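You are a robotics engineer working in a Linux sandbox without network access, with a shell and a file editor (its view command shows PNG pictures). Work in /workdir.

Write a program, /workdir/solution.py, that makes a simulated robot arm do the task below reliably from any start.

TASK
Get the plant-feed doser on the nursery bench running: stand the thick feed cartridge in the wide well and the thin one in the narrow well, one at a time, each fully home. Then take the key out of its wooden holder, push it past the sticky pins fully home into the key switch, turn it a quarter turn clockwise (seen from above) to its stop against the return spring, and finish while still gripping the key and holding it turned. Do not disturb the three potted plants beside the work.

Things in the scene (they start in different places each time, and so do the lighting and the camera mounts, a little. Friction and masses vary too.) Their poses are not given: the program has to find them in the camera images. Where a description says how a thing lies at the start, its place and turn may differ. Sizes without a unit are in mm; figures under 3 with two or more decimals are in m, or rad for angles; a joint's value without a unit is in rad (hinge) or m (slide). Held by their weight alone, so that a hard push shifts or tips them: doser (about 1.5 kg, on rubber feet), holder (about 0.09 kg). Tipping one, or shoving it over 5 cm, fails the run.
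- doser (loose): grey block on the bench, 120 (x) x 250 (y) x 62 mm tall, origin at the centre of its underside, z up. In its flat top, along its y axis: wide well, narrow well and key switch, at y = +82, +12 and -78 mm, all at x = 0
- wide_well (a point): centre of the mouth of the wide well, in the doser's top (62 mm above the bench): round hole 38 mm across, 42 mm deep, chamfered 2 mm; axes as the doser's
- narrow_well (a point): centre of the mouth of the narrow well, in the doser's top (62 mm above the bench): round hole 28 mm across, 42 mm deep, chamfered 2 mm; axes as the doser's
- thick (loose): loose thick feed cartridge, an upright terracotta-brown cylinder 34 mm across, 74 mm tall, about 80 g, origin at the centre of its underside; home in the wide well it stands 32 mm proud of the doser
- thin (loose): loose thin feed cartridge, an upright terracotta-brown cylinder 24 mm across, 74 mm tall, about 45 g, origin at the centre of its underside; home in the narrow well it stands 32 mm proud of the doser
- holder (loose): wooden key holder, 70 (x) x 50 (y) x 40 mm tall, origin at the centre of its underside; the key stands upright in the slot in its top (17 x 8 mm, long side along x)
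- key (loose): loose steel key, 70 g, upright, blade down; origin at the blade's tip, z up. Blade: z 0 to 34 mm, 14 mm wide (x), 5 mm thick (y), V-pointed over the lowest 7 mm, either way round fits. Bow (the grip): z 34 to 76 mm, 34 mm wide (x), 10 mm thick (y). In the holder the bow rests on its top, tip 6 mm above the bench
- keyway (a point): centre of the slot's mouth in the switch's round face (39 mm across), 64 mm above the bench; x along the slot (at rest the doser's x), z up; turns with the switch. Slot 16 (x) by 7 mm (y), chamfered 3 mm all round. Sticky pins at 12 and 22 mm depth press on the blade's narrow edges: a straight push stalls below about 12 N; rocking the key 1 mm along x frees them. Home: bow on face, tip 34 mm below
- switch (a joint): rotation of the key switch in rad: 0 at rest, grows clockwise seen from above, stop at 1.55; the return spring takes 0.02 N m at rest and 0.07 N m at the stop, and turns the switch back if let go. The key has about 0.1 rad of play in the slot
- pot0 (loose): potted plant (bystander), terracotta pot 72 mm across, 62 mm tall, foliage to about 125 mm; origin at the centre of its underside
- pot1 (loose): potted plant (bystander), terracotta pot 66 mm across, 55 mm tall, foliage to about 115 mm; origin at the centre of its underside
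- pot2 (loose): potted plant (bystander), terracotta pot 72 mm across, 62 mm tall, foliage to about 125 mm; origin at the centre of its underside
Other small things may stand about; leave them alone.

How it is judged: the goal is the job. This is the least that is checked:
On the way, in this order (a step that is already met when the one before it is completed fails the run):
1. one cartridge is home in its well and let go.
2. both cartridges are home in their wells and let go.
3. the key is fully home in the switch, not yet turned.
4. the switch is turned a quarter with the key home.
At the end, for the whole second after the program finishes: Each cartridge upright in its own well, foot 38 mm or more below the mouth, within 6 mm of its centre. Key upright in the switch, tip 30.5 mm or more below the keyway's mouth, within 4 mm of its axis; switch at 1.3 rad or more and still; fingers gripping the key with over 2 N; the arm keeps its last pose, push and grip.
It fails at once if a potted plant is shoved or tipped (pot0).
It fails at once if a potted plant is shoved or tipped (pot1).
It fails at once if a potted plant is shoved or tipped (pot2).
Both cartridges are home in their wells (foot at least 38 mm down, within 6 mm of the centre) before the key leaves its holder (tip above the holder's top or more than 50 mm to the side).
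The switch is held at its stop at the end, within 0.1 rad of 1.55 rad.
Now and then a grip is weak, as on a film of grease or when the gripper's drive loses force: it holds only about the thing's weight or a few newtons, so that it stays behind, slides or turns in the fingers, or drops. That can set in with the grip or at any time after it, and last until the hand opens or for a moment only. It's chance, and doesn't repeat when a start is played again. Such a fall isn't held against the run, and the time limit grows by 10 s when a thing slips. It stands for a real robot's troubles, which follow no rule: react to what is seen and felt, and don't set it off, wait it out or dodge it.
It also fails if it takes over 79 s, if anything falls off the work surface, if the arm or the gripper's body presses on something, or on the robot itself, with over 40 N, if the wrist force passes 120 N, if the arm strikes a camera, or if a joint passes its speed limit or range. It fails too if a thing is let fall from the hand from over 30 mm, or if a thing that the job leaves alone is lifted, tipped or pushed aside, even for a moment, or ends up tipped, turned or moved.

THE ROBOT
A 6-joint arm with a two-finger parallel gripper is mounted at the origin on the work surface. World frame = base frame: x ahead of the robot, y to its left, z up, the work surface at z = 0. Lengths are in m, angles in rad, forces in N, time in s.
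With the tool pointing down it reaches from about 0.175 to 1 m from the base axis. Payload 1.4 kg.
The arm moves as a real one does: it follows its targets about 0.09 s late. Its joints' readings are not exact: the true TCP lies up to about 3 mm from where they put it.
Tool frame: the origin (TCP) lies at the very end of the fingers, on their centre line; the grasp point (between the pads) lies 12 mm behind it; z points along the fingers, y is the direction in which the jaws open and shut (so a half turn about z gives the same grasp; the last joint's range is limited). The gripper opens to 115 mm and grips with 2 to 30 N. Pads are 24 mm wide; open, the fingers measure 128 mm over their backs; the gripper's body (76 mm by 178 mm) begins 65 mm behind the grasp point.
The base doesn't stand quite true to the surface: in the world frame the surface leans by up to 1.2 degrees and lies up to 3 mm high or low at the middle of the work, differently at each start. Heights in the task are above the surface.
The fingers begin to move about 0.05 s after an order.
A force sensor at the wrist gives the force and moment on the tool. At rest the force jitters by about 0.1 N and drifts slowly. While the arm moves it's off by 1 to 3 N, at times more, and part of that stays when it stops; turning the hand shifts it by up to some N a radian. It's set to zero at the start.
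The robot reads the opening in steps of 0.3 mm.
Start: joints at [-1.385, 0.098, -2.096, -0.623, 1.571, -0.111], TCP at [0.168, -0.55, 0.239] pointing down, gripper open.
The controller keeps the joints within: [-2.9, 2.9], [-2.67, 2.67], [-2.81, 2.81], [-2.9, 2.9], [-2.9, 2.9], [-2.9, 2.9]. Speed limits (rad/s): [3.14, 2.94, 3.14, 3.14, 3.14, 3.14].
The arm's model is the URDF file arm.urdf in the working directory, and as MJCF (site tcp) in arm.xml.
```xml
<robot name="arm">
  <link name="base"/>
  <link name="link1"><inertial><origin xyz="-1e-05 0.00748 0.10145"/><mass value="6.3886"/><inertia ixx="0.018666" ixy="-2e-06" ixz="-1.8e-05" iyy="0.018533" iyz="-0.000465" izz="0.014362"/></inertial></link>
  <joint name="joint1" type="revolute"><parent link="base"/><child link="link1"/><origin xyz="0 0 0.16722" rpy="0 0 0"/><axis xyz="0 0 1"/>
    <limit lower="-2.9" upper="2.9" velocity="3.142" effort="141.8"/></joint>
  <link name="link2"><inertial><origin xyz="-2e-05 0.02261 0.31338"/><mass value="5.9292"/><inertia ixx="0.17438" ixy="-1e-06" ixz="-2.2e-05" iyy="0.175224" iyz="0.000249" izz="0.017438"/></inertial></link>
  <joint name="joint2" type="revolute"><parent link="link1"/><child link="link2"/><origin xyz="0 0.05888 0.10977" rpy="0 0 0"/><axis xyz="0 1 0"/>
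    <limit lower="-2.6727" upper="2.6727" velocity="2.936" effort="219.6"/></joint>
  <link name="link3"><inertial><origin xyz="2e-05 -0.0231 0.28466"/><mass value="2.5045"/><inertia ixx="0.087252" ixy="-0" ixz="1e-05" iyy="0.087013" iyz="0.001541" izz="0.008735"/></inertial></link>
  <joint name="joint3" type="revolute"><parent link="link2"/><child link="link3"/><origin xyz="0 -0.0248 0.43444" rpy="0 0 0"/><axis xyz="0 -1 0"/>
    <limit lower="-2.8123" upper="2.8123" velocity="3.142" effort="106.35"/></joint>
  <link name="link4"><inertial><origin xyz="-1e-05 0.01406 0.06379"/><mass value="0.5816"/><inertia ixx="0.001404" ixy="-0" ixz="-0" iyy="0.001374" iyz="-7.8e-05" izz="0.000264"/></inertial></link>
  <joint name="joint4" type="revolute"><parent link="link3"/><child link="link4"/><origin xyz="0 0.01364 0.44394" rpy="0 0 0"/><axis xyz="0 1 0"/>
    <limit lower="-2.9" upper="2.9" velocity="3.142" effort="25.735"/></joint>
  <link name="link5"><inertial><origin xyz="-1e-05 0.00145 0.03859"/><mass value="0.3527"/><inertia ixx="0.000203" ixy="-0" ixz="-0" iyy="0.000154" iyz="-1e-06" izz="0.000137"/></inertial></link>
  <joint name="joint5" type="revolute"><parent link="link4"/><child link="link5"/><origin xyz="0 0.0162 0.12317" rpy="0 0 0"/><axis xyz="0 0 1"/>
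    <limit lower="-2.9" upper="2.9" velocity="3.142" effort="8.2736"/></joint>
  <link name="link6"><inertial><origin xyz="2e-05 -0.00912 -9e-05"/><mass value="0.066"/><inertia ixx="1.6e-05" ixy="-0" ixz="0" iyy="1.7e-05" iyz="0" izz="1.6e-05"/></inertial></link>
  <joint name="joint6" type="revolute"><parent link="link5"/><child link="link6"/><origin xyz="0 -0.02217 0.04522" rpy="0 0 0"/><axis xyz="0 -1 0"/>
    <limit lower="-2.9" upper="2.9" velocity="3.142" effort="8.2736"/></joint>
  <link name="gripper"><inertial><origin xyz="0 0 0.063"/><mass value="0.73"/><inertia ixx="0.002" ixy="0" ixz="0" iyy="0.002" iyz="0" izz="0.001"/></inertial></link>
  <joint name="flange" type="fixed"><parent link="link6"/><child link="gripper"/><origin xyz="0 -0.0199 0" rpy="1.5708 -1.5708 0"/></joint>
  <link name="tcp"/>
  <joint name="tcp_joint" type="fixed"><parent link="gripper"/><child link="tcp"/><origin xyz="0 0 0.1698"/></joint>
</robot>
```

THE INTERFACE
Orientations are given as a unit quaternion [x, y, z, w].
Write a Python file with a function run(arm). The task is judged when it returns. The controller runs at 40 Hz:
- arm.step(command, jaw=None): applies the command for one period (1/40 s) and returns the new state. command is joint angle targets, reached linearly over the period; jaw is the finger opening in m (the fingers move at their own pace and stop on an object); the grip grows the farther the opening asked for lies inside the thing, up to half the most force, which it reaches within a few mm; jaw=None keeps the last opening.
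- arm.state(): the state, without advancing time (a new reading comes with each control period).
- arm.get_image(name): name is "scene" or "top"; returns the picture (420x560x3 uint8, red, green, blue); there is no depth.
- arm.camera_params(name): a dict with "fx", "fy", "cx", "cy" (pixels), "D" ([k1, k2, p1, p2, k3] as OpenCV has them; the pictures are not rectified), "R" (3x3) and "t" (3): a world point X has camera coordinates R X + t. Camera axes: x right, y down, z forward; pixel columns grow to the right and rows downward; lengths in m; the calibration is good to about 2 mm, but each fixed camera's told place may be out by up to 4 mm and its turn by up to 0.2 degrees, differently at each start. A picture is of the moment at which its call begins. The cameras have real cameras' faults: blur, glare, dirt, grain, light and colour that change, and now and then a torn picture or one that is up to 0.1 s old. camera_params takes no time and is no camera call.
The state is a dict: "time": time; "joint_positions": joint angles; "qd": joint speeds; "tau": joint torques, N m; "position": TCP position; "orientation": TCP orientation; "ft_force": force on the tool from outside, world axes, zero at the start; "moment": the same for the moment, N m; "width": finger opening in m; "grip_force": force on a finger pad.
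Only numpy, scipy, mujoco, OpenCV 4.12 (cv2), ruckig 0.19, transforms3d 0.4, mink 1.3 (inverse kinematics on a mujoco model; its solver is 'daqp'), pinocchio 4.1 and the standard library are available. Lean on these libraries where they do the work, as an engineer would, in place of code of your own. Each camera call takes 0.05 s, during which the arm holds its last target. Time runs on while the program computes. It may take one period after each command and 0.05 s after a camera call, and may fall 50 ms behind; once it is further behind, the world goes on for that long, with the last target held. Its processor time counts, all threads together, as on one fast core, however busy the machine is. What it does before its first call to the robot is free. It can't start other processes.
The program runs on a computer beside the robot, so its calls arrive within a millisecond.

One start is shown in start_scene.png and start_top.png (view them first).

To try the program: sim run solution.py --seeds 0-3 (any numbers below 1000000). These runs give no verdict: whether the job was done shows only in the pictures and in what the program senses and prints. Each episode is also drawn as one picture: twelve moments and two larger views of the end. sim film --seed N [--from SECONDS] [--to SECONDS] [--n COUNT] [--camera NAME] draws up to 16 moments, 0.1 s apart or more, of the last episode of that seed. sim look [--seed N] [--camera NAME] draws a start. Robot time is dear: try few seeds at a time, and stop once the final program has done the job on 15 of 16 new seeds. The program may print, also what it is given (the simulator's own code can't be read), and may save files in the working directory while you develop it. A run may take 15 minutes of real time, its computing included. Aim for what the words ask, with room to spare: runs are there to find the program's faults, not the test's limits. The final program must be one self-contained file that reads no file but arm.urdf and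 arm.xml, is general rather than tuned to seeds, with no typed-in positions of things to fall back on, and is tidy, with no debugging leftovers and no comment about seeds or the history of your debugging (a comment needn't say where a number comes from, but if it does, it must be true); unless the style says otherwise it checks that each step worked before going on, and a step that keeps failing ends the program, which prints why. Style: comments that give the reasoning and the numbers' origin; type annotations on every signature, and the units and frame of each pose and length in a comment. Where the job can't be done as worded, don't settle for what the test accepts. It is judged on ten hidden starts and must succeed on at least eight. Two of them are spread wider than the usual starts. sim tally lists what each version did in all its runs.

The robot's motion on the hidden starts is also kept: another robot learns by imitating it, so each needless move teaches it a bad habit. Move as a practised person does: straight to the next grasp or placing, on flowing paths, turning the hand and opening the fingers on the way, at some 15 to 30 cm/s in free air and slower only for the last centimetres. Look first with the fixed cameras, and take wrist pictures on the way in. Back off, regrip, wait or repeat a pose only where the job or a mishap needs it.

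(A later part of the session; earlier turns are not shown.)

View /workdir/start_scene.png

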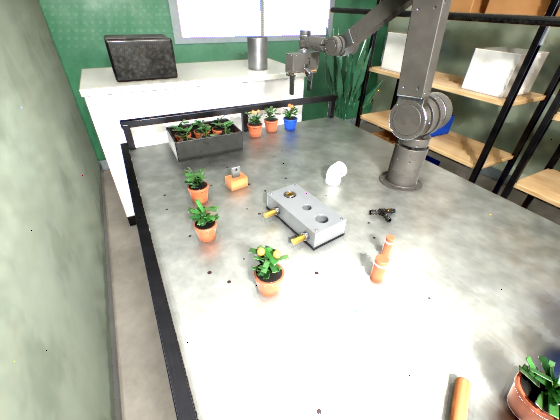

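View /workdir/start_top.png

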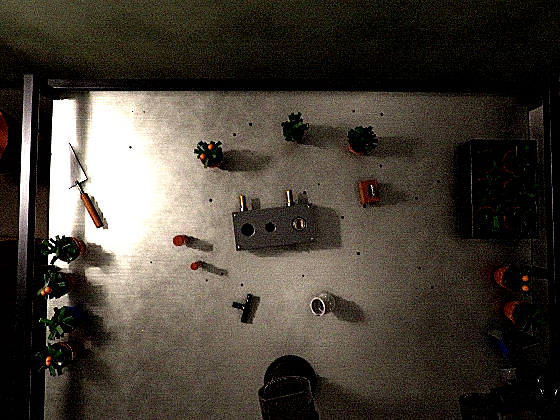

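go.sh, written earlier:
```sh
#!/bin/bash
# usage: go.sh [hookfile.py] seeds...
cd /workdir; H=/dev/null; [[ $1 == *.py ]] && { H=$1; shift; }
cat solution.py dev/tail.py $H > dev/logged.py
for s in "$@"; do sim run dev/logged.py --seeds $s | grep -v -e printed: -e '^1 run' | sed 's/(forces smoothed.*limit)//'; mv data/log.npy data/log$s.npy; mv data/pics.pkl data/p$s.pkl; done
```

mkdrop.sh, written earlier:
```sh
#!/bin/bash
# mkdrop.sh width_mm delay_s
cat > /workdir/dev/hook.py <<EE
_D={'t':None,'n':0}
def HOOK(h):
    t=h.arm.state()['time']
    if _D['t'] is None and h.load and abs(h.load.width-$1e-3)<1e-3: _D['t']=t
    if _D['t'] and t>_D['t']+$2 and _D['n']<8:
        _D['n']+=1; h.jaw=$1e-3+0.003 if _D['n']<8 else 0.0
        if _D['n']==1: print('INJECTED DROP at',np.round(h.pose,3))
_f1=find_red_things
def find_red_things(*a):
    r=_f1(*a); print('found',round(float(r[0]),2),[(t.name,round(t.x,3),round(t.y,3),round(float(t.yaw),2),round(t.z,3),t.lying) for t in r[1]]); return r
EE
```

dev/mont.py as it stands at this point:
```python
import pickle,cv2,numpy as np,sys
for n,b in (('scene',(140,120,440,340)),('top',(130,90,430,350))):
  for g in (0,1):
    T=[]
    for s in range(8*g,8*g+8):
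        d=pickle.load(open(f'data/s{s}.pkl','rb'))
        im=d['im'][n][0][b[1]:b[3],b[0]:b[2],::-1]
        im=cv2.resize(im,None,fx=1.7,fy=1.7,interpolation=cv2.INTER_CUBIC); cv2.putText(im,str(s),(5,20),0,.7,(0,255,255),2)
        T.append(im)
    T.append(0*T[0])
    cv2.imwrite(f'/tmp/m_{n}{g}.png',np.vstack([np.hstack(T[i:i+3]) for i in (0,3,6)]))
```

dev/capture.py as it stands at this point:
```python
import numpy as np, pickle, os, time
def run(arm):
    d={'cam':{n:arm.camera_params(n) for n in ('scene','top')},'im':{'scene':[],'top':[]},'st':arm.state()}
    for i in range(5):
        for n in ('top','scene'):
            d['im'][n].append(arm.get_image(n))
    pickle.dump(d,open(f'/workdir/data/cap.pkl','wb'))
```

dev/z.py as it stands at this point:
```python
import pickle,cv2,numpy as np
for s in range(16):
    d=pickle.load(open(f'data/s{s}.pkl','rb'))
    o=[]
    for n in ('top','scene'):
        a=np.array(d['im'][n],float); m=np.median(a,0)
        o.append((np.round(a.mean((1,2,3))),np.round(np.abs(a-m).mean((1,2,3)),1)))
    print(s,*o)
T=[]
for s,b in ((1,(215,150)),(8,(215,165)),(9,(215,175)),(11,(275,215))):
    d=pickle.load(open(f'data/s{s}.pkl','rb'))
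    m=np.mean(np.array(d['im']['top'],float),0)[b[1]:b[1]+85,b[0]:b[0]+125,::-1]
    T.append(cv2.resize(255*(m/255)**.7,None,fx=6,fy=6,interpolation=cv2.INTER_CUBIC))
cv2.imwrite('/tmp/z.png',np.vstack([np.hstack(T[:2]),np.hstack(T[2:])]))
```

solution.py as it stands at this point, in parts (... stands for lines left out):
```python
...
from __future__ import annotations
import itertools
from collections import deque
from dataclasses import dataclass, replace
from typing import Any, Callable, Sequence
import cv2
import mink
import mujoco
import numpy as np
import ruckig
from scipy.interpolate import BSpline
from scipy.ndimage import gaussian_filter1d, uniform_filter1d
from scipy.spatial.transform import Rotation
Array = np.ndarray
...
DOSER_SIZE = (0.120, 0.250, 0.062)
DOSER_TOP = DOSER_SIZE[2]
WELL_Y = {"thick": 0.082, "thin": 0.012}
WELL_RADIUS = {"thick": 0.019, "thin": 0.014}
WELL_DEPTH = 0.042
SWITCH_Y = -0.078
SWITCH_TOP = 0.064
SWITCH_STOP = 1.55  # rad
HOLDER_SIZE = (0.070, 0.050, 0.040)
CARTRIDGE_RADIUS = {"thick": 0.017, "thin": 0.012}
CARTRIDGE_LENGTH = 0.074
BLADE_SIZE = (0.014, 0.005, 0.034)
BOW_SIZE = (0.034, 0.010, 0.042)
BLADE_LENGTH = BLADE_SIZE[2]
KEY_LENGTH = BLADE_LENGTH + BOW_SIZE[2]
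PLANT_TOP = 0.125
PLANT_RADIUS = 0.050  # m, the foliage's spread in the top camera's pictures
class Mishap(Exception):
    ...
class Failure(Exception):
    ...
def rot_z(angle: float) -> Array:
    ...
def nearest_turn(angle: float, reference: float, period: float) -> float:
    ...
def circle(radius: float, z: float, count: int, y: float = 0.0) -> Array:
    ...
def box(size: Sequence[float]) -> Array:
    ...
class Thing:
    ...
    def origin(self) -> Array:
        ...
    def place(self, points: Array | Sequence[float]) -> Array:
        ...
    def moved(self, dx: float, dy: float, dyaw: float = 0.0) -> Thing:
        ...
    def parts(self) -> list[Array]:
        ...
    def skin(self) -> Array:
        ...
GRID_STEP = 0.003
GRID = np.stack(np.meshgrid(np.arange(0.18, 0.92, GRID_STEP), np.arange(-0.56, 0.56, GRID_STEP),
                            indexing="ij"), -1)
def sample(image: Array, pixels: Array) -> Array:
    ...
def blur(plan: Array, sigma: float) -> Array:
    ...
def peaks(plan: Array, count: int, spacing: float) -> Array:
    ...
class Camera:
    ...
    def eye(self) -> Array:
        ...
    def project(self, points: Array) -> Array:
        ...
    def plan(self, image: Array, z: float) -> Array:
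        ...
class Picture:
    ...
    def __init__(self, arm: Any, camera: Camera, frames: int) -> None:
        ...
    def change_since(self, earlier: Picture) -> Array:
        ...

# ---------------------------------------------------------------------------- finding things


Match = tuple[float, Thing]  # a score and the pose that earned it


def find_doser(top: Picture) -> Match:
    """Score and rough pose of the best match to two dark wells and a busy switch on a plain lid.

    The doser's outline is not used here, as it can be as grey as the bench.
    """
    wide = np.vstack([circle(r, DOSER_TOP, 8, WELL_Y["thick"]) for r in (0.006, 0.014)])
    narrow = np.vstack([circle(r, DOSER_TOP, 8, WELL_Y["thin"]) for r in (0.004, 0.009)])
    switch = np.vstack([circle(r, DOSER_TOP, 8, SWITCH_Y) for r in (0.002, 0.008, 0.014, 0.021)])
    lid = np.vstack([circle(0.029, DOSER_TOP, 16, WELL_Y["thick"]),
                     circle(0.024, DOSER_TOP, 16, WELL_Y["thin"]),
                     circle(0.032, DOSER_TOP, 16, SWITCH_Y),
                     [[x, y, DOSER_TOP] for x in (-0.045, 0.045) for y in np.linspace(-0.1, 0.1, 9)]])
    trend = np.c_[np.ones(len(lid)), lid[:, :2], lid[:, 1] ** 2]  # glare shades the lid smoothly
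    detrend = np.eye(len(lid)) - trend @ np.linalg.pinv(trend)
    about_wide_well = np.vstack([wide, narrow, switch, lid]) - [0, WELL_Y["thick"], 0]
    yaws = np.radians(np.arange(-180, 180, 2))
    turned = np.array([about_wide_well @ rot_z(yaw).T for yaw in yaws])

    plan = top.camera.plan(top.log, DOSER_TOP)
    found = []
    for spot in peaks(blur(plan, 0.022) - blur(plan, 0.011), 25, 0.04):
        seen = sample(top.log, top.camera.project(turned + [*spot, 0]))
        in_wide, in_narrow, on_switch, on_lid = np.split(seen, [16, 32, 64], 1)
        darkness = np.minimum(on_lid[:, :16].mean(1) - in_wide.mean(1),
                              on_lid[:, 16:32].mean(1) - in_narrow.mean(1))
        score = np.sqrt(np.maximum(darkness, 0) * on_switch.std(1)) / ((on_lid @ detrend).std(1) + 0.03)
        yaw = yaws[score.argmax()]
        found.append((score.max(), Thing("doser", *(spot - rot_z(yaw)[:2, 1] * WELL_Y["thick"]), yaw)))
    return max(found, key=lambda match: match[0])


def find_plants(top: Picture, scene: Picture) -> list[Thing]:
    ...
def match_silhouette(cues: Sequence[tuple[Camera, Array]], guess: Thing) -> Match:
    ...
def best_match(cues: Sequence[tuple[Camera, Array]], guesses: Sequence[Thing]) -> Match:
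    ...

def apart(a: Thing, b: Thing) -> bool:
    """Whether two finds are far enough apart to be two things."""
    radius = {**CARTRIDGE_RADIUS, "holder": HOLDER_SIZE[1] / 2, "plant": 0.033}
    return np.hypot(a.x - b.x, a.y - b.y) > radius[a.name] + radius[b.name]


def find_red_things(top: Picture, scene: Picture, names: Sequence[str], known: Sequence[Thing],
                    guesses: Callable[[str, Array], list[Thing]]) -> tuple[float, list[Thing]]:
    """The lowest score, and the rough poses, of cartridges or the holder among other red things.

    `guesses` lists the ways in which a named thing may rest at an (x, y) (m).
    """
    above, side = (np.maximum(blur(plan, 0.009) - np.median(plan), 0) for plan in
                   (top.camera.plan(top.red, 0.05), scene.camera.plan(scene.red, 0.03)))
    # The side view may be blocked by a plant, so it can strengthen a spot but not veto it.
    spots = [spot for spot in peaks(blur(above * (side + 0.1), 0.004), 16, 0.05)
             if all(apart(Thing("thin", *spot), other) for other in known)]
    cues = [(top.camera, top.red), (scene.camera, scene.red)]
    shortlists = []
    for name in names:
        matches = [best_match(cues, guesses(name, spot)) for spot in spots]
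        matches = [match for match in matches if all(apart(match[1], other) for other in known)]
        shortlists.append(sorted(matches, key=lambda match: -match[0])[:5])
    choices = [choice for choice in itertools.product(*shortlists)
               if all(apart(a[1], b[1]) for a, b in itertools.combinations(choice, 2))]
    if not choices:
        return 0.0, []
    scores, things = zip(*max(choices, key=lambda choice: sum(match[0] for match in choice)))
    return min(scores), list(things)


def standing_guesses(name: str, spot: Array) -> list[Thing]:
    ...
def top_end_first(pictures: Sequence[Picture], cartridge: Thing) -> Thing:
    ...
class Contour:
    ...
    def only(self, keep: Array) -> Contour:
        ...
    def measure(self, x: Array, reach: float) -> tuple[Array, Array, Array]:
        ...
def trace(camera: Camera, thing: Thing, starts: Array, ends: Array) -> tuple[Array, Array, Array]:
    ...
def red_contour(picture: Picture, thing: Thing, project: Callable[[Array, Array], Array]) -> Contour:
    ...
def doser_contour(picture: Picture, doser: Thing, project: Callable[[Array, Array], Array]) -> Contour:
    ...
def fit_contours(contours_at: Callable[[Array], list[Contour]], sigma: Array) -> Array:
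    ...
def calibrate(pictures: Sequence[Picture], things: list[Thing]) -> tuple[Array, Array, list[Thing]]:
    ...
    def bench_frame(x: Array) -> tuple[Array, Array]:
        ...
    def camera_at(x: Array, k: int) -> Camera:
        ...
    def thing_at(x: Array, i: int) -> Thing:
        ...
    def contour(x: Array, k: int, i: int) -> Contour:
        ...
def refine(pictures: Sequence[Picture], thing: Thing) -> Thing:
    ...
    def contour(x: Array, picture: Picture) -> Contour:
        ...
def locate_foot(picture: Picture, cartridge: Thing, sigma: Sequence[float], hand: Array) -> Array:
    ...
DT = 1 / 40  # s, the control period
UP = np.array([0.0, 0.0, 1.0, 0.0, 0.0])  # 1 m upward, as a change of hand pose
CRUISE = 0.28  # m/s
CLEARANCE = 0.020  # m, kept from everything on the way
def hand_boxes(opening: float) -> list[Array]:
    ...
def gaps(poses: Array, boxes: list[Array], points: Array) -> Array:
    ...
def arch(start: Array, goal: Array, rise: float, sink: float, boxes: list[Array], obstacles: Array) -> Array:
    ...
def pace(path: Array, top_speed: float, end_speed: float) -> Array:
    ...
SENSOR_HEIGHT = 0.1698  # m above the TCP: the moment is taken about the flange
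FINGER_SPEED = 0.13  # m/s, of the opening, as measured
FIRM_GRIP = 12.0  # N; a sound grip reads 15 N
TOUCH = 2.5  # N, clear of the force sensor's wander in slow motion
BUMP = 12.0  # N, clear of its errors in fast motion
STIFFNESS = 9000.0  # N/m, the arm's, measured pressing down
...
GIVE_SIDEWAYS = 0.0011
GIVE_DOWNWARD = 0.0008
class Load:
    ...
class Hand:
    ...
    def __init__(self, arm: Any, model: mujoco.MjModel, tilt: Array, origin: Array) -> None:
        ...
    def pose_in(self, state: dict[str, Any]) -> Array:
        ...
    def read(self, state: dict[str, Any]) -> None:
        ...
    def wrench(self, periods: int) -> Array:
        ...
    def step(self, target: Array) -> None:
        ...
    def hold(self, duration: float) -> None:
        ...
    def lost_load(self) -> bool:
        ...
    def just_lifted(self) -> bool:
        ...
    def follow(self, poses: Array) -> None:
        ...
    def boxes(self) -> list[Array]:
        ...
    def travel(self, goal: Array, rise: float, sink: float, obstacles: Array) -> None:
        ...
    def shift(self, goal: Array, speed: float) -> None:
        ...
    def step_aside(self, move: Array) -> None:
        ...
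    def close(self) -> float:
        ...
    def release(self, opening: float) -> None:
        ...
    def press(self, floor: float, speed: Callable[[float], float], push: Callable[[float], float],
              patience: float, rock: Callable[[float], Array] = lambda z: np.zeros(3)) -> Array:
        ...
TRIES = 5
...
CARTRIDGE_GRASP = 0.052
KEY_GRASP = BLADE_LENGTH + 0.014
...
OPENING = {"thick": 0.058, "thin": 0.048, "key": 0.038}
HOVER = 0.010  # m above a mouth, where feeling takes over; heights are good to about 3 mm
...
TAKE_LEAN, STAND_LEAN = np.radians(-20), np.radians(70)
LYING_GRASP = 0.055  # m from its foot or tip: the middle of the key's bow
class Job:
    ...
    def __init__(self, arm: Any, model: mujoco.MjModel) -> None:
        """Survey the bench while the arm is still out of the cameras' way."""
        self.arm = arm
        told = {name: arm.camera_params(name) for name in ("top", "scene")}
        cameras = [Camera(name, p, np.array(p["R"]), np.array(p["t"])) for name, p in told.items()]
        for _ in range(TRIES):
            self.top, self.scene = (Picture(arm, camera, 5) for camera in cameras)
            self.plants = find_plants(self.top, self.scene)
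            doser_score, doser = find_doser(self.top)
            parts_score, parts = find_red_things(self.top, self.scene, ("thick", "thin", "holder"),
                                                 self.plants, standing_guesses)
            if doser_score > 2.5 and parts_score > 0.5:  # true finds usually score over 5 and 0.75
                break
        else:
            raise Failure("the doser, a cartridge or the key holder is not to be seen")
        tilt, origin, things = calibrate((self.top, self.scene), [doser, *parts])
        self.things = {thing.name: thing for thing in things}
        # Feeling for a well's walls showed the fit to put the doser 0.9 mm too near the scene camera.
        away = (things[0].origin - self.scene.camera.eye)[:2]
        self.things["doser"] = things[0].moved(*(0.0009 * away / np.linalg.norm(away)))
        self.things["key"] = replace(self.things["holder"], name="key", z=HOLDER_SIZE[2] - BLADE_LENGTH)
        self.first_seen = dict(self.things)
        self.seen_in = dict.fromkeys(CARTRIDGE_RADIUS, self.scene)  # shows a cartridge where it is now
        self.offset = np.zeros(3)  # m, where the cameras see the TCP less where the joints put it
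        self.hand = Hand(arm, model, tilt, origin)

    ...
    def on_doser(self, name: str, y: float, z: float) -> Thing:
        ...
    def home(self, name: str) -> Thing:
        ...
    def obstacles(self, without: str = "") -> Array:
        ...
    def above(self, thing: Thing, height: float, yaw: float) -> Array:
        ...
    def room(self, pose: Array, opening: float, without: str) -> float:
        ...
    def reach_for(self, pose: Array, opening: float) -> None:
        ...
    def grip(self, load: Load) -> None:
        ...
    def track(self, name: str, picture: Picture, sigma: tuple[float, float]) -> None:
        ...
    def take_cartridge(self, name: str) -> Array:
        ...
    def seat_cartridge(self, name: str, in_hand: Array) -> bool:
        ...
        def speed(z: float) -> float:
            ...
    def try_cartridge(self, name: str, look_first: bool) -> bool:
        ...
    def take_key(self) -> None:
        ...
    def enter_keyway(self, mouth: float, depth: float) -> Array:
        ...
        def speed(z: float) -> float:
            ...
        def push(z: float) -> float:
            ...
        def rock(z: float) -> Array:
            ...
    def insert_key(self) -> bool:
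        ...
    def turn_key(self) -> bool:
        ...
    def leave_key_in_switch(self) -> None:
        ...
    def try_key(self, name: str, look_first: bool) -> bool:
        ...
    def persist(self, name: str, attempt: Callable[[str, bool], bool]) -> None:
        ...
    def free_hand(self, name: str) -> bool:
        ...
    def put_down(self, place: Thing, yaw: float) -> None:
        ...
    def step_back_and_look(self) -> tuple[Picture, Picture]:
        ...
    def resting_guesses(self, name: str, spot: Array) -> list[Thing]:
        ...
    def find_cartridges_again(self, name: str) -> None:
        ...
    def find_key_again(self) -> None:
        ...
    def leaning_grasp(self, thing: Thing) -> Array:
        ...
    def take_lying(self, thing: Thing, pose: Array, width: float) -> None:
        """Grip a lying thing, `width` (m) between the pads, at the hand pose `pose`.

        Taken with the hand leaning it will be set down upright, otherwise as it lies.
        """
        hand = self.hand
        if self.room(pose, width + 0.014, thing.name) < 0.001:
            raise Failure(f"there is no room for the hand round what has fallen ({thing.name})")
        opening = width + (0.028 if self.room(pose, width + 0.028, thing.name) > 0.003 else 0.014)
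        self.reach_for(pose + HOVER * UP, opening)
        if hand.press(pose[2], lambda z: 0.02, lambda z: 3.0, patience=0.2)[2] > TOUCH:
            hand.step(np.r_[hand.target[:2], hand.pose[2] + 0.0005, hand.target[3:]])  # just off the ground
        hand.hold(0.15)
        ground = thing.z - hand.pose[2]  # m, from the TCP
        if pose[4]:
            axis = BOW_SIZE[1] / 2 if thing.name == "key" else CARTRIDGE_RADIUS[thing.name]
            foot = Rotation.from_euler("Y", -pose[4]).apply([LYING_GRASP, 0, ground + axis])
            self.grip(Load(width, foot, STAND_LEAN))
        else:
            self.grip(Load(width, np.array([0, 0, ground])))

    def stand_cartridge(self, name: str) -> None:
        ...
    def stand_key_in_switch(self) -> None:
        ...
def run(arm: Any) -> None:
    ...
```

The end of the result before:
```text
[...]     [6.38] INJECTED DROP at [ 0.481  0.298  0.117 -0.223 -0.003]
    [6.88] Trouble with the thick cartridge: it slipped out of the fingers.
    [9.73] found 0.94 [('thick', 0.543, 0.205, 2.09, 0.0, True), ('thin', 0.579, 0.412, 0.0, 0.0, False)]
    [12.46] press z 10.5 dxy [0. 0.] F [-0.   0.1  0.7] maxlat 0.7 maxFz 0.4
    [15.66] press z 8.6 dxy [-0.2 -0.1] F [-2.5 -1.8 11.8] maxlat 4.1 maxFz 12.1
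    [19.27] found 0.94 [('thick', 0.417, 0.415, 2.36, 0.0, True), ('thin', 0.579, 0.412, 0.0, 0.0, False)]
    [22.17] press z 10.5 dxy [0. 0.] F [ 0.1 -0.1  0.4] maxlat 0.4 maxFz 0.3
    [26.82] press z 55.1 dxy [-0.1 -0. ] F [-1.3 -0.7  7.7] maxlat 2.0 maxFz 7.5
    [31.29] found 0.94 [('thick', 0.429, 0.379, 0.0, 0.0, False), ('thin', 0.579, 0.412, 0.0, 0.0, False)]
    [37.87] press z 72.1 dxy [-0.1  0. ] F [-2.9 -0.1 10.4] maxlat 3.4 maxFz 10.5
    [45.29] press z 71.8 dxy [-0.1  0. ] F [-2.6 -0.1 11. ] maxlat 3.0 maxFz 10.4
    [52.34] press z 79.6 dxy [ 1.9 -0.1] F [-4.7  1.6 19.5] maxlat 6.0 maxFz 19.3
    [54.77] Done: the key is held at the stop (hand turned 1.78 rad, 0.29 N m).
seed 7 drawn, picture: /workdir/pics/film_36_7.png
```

```bash
cd /workdir; sim film --seed 7 --from 11 --to 32 --n 16; dev/mkdrop.sh 10 0.9; cp dev/hook.py dev/hook_key.py; dev/go.sh dev/hook_key.py 13
```

View /workdir/pics/part_2_7.png

```text
picture: /workdir/pics/part_2_7.png
seed 13: ran (38.82 s, 0.52 s of it while the program computed)
  peaks : {'wrist_N': 26.72, 'joint_speed': 0.38}
    [0.72] found 0.87 [('thick', 0.486, 0.34, 0.0, 0.0, False), ('thin', 0.387, 0.337, 0.0, 0.0, False), ('holder', 0.462, -0.326, -0.94, 0.0, False)]
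    [8.84] press z 72.1 dxy [-0.2 -0.1] F [-3.1 -1.3 11.3] maxlat 3.5 maxFz 11.1
    [14.84] press z 71.7 dxy [-0.1 -0. ] F [-3.  -1.1 12.1] maxlat 3.9 maxFz 12.7
    [18.94] INJECTED DROP at [ 0.475 -0.252  0.129 -0.851 -0.003]
    [19.44] Trouble with the key: it slipped out of the fingers.
    [21.77] DBG 0.6508487462997437 Thing(name='key', x=np.float64(0.4950000000000003), y=np.float64(-0.1579999999999997), yaw=np.float64(1.3962634015954636), z=0.0, lying=True)
    [24.47] press z 4.6 dxy [-0.8  0.7] F [-11.4   8.4  26.2] maxlat 15.7 maxFz 27.8
    [30.17] press z 98.4 dxy [0.1 0.9] F [2.6 3.6 1.6] maxlat 5.4 maxFz 11.2
    [35.07] press z 75.3 dxy [ 0.4 -0.1] F [-7.1 -0.9 22.6] maxlat 8.1 maxFz 23.7
    [37.52] Done: the key is held at the stop (hand turned 1.79 rad, 0.28 N m).
seed 13 drawn, picture: /workdir/pics/film_37_13.png
```

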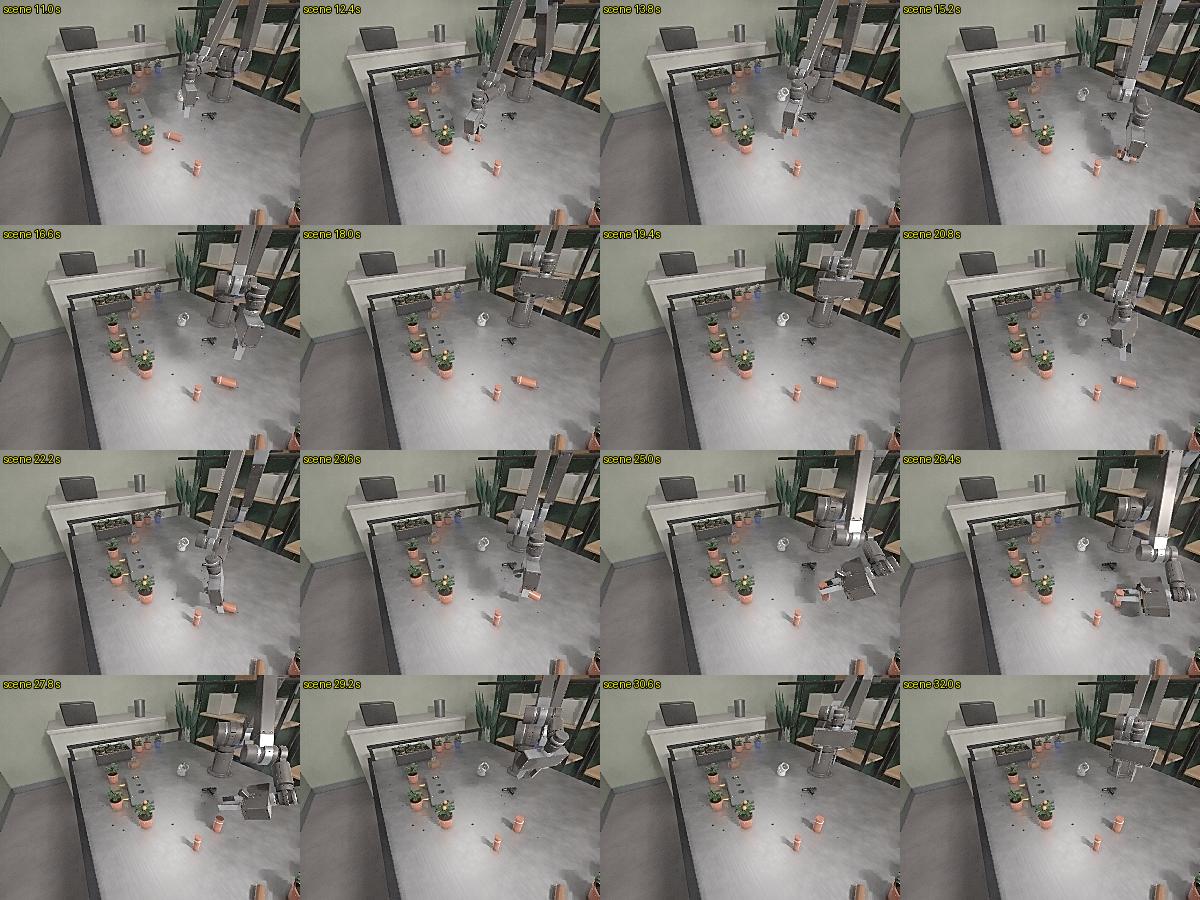

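```bash
cd /workdir; sed -i 's/hand.press(pose\[2\], lambda z: 0.02,/hand.press(pose[2], lambda z: 0.01,/' solution.py
sed -i "s#f'/workdir/data/cap.pkl'#'/workdir/data/cap.pkl'#" dev/capture.py; for s in $(seq 100 147); do sim run dev/capture.py --seeds $s >/dev/null; mv data/cap.pkl data/s$s.pkl; done
cat > dev/tp.py <<'E'
import sys,pickle,time,glob; sys.path.insert(0,'.')
import solution as S, numpy as np, cv2, mujoco
from multiprocessing import Pool
class Fake:
    def __init__(s,d): s.d=d; s.i={'top':0,'scene':0}
    def state(s): return s.d['st']
    def camera_params(s,n): return s.d['cam'][n]
    def get_image(s,n): s.i[n]+=1; return s.d['im'][n][(s.i[n]-1)%5]
sc=[]
for f in ('find_doser','find_red_things'):
    def w(*a,_f=getattr(S,f)):
        r=_f(*a); sc.append(round(float(r[0]),2)); return r
    setattr(S,f,w)
def one(s):
    sc.clear(); d=pickle.load(open(f'data/s{s}.pkl','rb')); t=time.process_time()
    j=S.Job(Fake(d),mujoco.MjModel.from_xml_path('arm.xml')); t=time.process_time()-t
    row=[]
    for p,b in ((j.top,(120,95,450,315)),(j.scene,(130,130,430,350))):
        im=cv2.resize((255*(np.median(d['im'][p.camera.name],0)/255)**.7).astype(np.uint8)[...,::-1].copy(),None,fx=2,fy=2)
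        for th in [*j.things.values(),*j.plants]:
            pts=[th.skin()[32:48]] if th.name=='plant' else [th.place(q) for q in th.parts()]
            for q in pts: cv2.polylines(im,[cv2.convexHull((p.camera.project(q)*2+.5).round().astype(np.int32))],True,{'thick':(255,0,0),'thin':(0,200,0)}.get(th.name,(255,0,255)),1)
        im=cv2.resize(im[2*b[1]:2*b[3],2*b[0]:2*b[2]],None,fx=.75,fy=.75,interpolation=cv2.INTER_AREA); cv2.putText(im,str(s),(5,20),0,.6,(0,255,255),2); row.append(im)
    return np.hstack(row),f"{s} {sc} t={t:.2f} tilt {np.round(j.hand.tilt[2,:2]*1e3)} "+' '.join(f'{n}({q.x:.2f},{q.y:.2f},{q.yaw:.1f})' for n,q in j.things.items() if n!='key')
seeds=list(range(100,148))
R=Pool(4).map(one,seeds)
for r in R: print(r[1])
for g in range(0,48,12): cv2.imwrite(f'/tmp/z{g//12}.png',np.vstack([np.hstack([R[i][0],R[i+1][0]]) for i in range(g,g+12,2)]))
E
OMP_NUM_THREADS=1 OPENBLAS_NUM_THREADS=1 python dev/tp.py
```

View /workdir/pics/film_37_13.png

```text
multiprocessing.pool.RemoteTraceback: 
"""
Traceback (most recent call last):
  File "/workdir/dev/tp.py", line 16, in one
    j=S.Job(Fake(d),mujoco.MjModel.from_xml_path('arm.xml')); t=time.process_time()-t
  File "/workdir/solution.py", line 813, in __init__
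    raise Failure("the doser, a cartridge or the key holder is not to be seen")
solution.Failure: the doser, a cartridge or the key holder is not to be seen
"""

The above exception was the direct cause of the following exception:

Traceback (most recent call last):
  File "/workdir/dev/tp.py", line 26, in <module>
    R=Pool(4).map(one,seeds)
solution.Failure: the doser, a cartridge or the key holder is not to be seen
```

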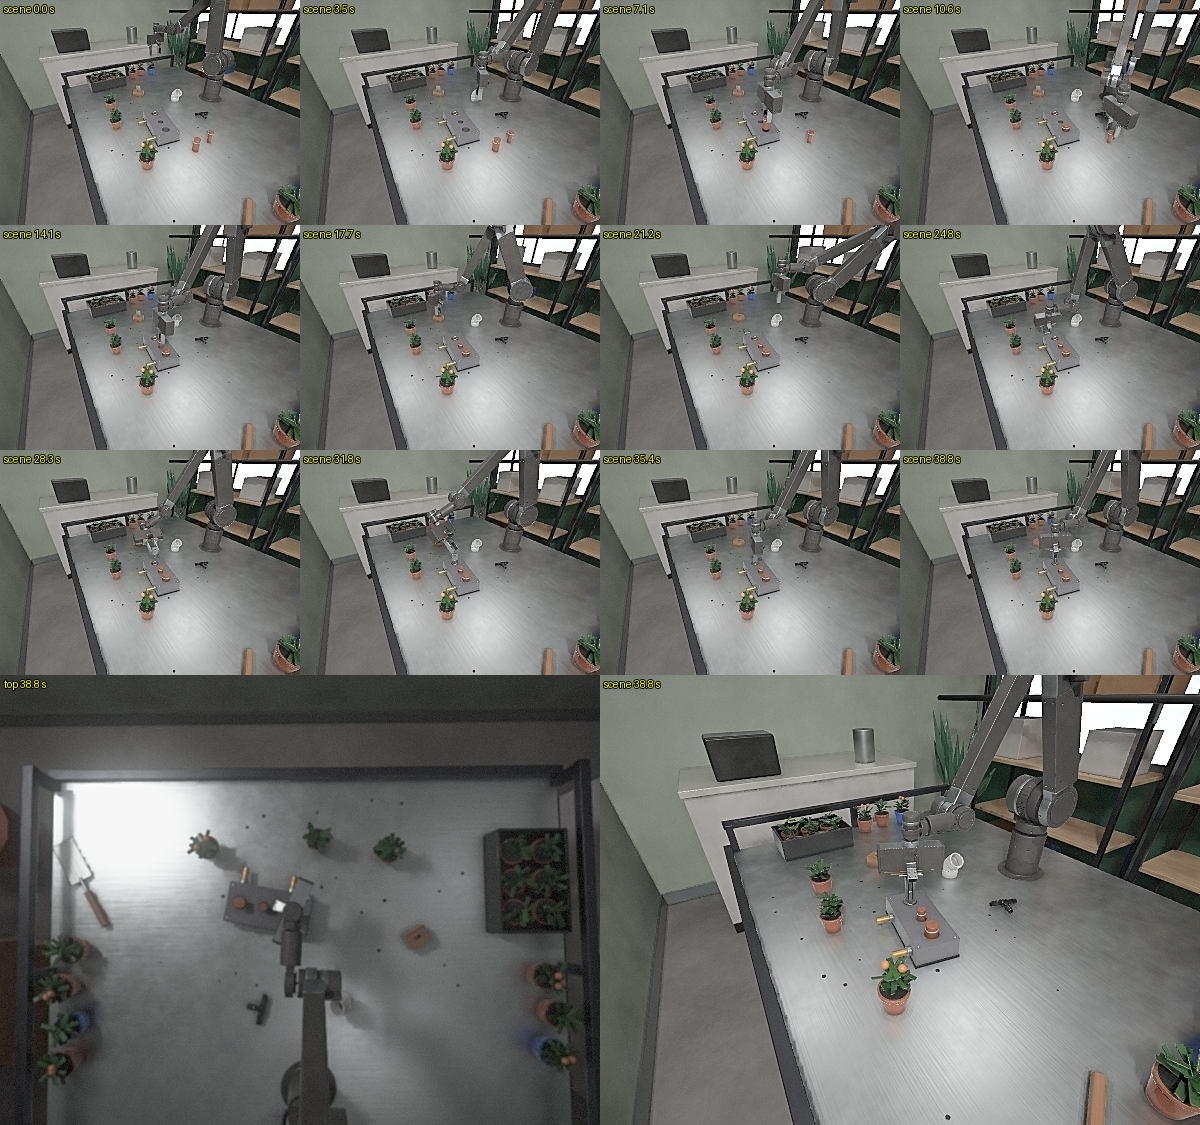

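```bash
cd /workdir; python - <<'E'
s=open('dev/tp.py').read()
s=s.replace("    j=S.Job(Fake(d),mujoco.MjModel.from_xml_path('arm.xml')); t=time.process_time()-t\n","""    try: j=S.Job(Fake(d),mujoco.MjModel.from_xml_path('arm.xml')); t=time.process_time()-t
    except S.Failure: return np.zeros((330,945,3),np.uint8),f'{s} FAIL {sc}'
""")
open('dev/tp.py','w').write(s)
E
OMP_NUM_THREADS=1 OPENBLAS_NUM_THREADS=1 python dev/tp.py
```

```text
100 [9.14, 0.86] t=0.41 tilt [-7. -5.] doser(0.59,0.03,-0.4) thick(0.56,0.27,0.0) thin(0.48,0.41,-0.0) holder(0.59,-0.29,0.2)
101 [14.91, 0.82] t=0.37 tilt [ 11. -14.] doser(0.65,-0.04,0.1) thick(0.54,0.33,-0.0) thin(0.59,0.24,-0.0) holder(0.58,-0.29,-0.1)
102 [18.6, 0.81] t=0.41 tilt [ 4. 12.] doser(0.61,-0.02,-0.2) thick(0.50,0.22,0.0) thin(0.59,0.37,-0.0) holder(0.57,-0.28,0.0)
103 [24.16, 0.84] t=0.34 tilt [4. 2.] doser(0.59,0.01,0.3) thick(0.55,0.38,0.0) thin(0.44,0.46,-0.0) holder(0.46,-0.43,0.4)
104 [7.82, 0.84] t=0.40 tilt [-9.  4.] doser(0.63,-0.03,-0.3) thick(0.50,0.34,-0.0) thin(0.40,0.30,0.0) holder(0.47,-0.24,-0.0)
105 [24.64, 0.83] t=0.39 tilt [-5.  3.] doser(0.49,-0.00,-0.0) thick(0.57,0.22,0.0) thin(0.32,0.38,0.0) holder(0.52,-0.33,0.3)
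106 [7.96, 0.71] t=0.35 tilt [13. 13.] doser(0.62,-0.13,-0.0) thick(0.50,0.31,-0.0) thin(0.51,0.20,0.0) holder(0.54,-0.36,-0.1)
107 [18.63, 0.83] t=0.38 tilt [-4. -4.] doser(0.56,-0.01,0.2) thick(0.47,0.19,-0.0) thin(0.49,0.28,0.0) holder(0.46,-0.31,0.6)
108 [7.86, 0.83] t=0.39 tilt [15. 11.] doser(0.59,0.00,-0.1) thick(0.49,0.31,0.0) thin(0.35,0.37,-0.0) holder(0.39,-0.25,0.9)
109 [21.63, 0.82] t=0.39 tilt [  9. -20.] doser(0.58,-0.00,-0.1) thick(0.65,0.20,-0.0) thin(0.53,0.33,0.0) holder(0.44,-0.40,0.1)
110 [16.13, 0.59] t=0.38 tilt [10. -2.] doser(0.50,-0.04,-0.0) thick(0.24,-0.09,-0.0) thin(0.60,0.23,0.0) holder(0.51,-0.37,0.1)
111 [13.15, 0.68] t=0.38 tilt [-3. -9.] doser(0.57,-0.14,0.1) thick(0.60,0.35,-0.0) thin(0.49,0.31,-0.0) holder(0.59,-0.34,0.8)
112 [5.21, 0.86] t=0.39 tilt [ 12. -11.] doser(0.65,0.11,-0.4) thick(0.52,0.43,-0.0) thin(0.43,0.34,0.0) holder(0.52,-0.31,-0.1)
113 [14.32, 0.81] t=0.38 tilt [-1.  6.] doser(0.51,0.05,0.1) thick(0.49,0.30,-0.0) thin(0.39,0.27,0.0) holder(0.60,-0.37,-0.3)
114 [12.9, 0.8] t=0.37 tilt [ 13. -12.] doser(0.61,-0.05,0.2) thick(0.45,0.34,0.0) thin(0.45,0.25,-0.0) holder(0.58,-0.32,-0.1)
115 [7.99, 0.86] t=0.38 tilt [-3. -8.] doser(0.52,0.05,0.3) thick(0.37,0.28,0.0) thin(0.47,0.31,-0.0) holder(0.42,-0.30,-0.2)
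116 [17.34, 0.91] t=0.37 tilt [3. 1.] doser(0.52,-0.02,0.4) thick(0.50,0.34,0.0) thin(0.56,0.19,0.0) holder(0.53,-0.37,0.3)
117 [4.14, 0.82] t=0.36 tilt [-3. 21.] doser(0.66,0.06,-0.1) thick(0.46,0.40,0.0) thin(0.37,0.32,0.0) holder(0.46,-0.37,-0.2)
118 [26.05, 0.66] t=0.35 tilt [ 5. 11.] doser(0.62,0.11,-0.2) thick(0.42,0.38,-0.0) thin(0.50,0.35,0.0) holder(0.54,-0.36,0.5)
119 [23.74, 0.89] t=0.37 tilt [3. 7.] doser(0.49,-0.07,-0.3) thick(0.45,0.24,0.0) thin(0.54,0.19,-0.0) holder(0.54,-0.44,-0.4)
120 [12.22, 0.85] t=0.38 tilt [ -4. -14.] doser(0.61,0.04,0.1) thick(0.48,0.29,0.0) thin(0.52,0.23,-0.0) holder(0.62,-0.23,0.2)
121 [8.96, 0.79] t=0.40 tilt [-1.  6.] doser(0.52,-0.08,0.1) thick(0.56,0.36,0.0) thin(0.36,0.41,0.0) holder(0.58,-0.38,-0.1)
122 FAIL [2.03, 0.8, 2.03, 0.8, 2.03, 0.8, 2.03, 0.8, 2.03, 0.8]
123 [6.99, 0.87] t=0.37 tilt [-6. 10.] doser(0.45,-0.15,-0.2) thick(0.35,0.30,0.0) thin(0.57,0.19,0.0) holder(0.54,-0.37,-0.4)
124 [11.49, 0.78] t=0.41 tilt [-15.   7.] doser(0.69,-0.08,0.2) thick(0.50,0.36,-0.0) thin(0.45,0.18,-0.0) holder(0.46,-0.28,-0.0)
125 [7.03, 0.84] t=0.40 tilt [ 7. -0.] doser(0.53,-0.09,-0.3) thick(0.53,0.25,-0.0) thin(0.44,0.33,0.0) holder(0.51,-0.42,0.7)
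126 [27.12, 0.91] t=0.37 tilt [ -7. -13.] doser(0.53,-0.03,0.4) thick(0.61,0.28,-0.0) thin(0.45,0.20,-0.0) holder(0.50,-0.33,0.5)
127 [12.97, 0.84] t=0.39 tilt [ 8. -2.] doser(0.54,0.01,0.3) thick(0.55,0.30,-0.0) thin(0.59,0.23,-0.0) holder(0.42,-0.23,0.4)
128 [9.78, 0.83] t=0.41 tilt [0. 6.] doser(0.68,-0.09,-0.1) thick(0.49,0.38,-0.0) thin(0.37,0.40,-0.0) holder(0.51,-0.26,0.7)
129 [16.2, 0.85] t=0.39 tilt [17.  9.] doser(0.61,0.00,0.3) thick(0.67,0.24,-0.0) thin(0.44,0.24,-0.0) holder(0.46,-0.23,-0.1)
130 [23.63, 0.86] t=0.40 tilt [-0.  9.] doser(0.54,-0.02,-0.1) thick(0.64,0.21,0.0) thin(0.36,0.23,-0.0) holder(0.58,-0.42,-0.1)
131 [24.7, 0.83] t=0.38 tilt [-10.  -5.] doser(0.45,0.04,-0.3) thick(0.38,0.35,-0.0) thin(0.65,0.26,0.0) holder(0.59,-0.36,0.4)
132 [16.99, 0.88] t=0.37 tilt [ 9. -5.] doser(0.65,-0.01,0.3) thick(0.35,0.31,-0.0) thin(0.49,0.18,-0.0) holder(0.51,-0.25,0.3)
133 [12.34, 0.85] t=0.39 tilt [ 2. -4.] doser(0.63,-0.03,0.1) thick(0.51,0.23,-0.0) thin(0.45,0.31,-0.0) holder(0.63,-0.27,0.9)
134 [7.86, 0.8] t=0.40 tilt [-16.   5.] doser(0.63,-0.11,0.2) thick(0.46,0.21,-0.0) thin(0.65,0.23,0.0) holder(0.54,-0.30,0.2)
135 [15.81, 0.83] t=0.38 tilt [ -0. -17.] doser(0.63,-0.09,0.4) thick(0.47,0.32,0.0) thin(0.46,0.41,-0.0) holder(0.49,-0.35,-0.3)
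136 [18.1, 0.89] t=0.36 tilt [-2.  5.] doser(0.64,-0.04,-0.1) thick(0.50,0.22,0.0) thin(0.59,0.36,-0.0) holder(0.50,-0.35,-0.5)
137 [13.72, 0.87] t=0.39 tilt [-1. -8.] doser(0.46,-0.02,0.1) thick(0.55,0.37,0.0) thin(0.64,0.18,-0.0) holder(0.51,-0.29,0.0)
138 [23.21, 0.77] t=0.38 tilt [ 3. -3.] doser(0.58,-0.05,0.3) thick(0.52,0.40,-0.0) thin(0.43,0.33,-0.0) holder(0.65,-0.28,-0.2)
139 [16.55, 0.86] t=0.37 tilt [-3.  5.] doser(0.47,-0.01,-0.3) thick(0.50,0.29,0.0) thin(0.51,0.40,-0.0) holder(0.53,-0.47,-0.6)
140 [3.11, 0.85] t=0.39 tilt [-8. -5.] doser(0.53,0.03,-0.2) thick(0.40,0.22,0.0) thin(0.51,0.38,0.0) holder(0.42,-0.22,-0.2)
141 [25.84, 0.82] t=0.37 tilt [-7.  6.] doser(0.50,0.01,-0.3) thick(0.67,0.20,-0.0) thin(0.41,0.22,-0.0) holder(0.44,-0.35,-0.3)
142 [17.31, 0.86] t=0.33 tilt [-11.  12.] doser(0.56,-0.00,0.4) thick(0.38,0.31,-0.0) thin(0.51,0.35,0.0) holder(0.47,-0.36,-0.5)
143 [13.13, 0.79] t=0.38 tilt [ 9. 18.] doser(0.61,0.00,0.1) thick(0.52,0.30,-0.0) thin(0.46,0.25,-0.0) holder(0.42,-0.26,-0.4)
144 [7.04, 0.79] t=0.38 tilt [-3.  1.] doser(0.58,-0.04,-0.3) thick(0.48,0.33,0.0) thin(0.56,0.24,0.0) holder(0.47,-0.35,0.4)
145 [7.18, 0.8] t=0.40 tilt [  3. -11.] doser(0.67,-0.13,-0.2) thick(0.49,0.38,-0.0) thin(0.59,0.17,-0.0) holder(0.61,-0.38,0.2)
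146 [17.38, 0.75] t=0.36 tilt [-4. -1.] doser(0.59,-0.06,-0.1) thick(0.53,0.18,-0.0) thin(0.52,0.26,0.0) holder(0.46,-0.36,0.2)
147 [17.65, 0.86] t=0.40 tilt [7. 2.] doser(0.61,0.09,0.0) thick(0.48,0.19,-0.0) thin(0.62,0.27,-0.0) holder(0.43,-0.37,-0.2)
```

```bash
cd /workdir; python - <<'E'
import pickle,cv2,numpy as np
T=[]
for s in (122,110,140,117,118,111,106,112):
    d=pickle.load(open(f'data/s{s}.pkl','rb')); row=[]
    for n,b in (('top',(120,115,400,315)),('scene',(170,150,430,350))):
        im=(255*(np.median(d['im'][n],0)/255)**.7).astype(np.uint8)[b[1]:b[3],b[0]:b[2],::-1]
        im=cv2.resize(im,None,fx=1.8,fy=1.8,interpolation=cv2.INTER_CUBIC); cv2.putText(im,str(s),(5,20),0,.7,(0,255,255),2); row.append(im)
    T.append(np.hstack(row))
cv2.imwrite('/tmp/z.png',np.vstack([np.hstack(T[i:i+2]) for i in range(0,8,2)]))
E
```

View /tmp/z.png

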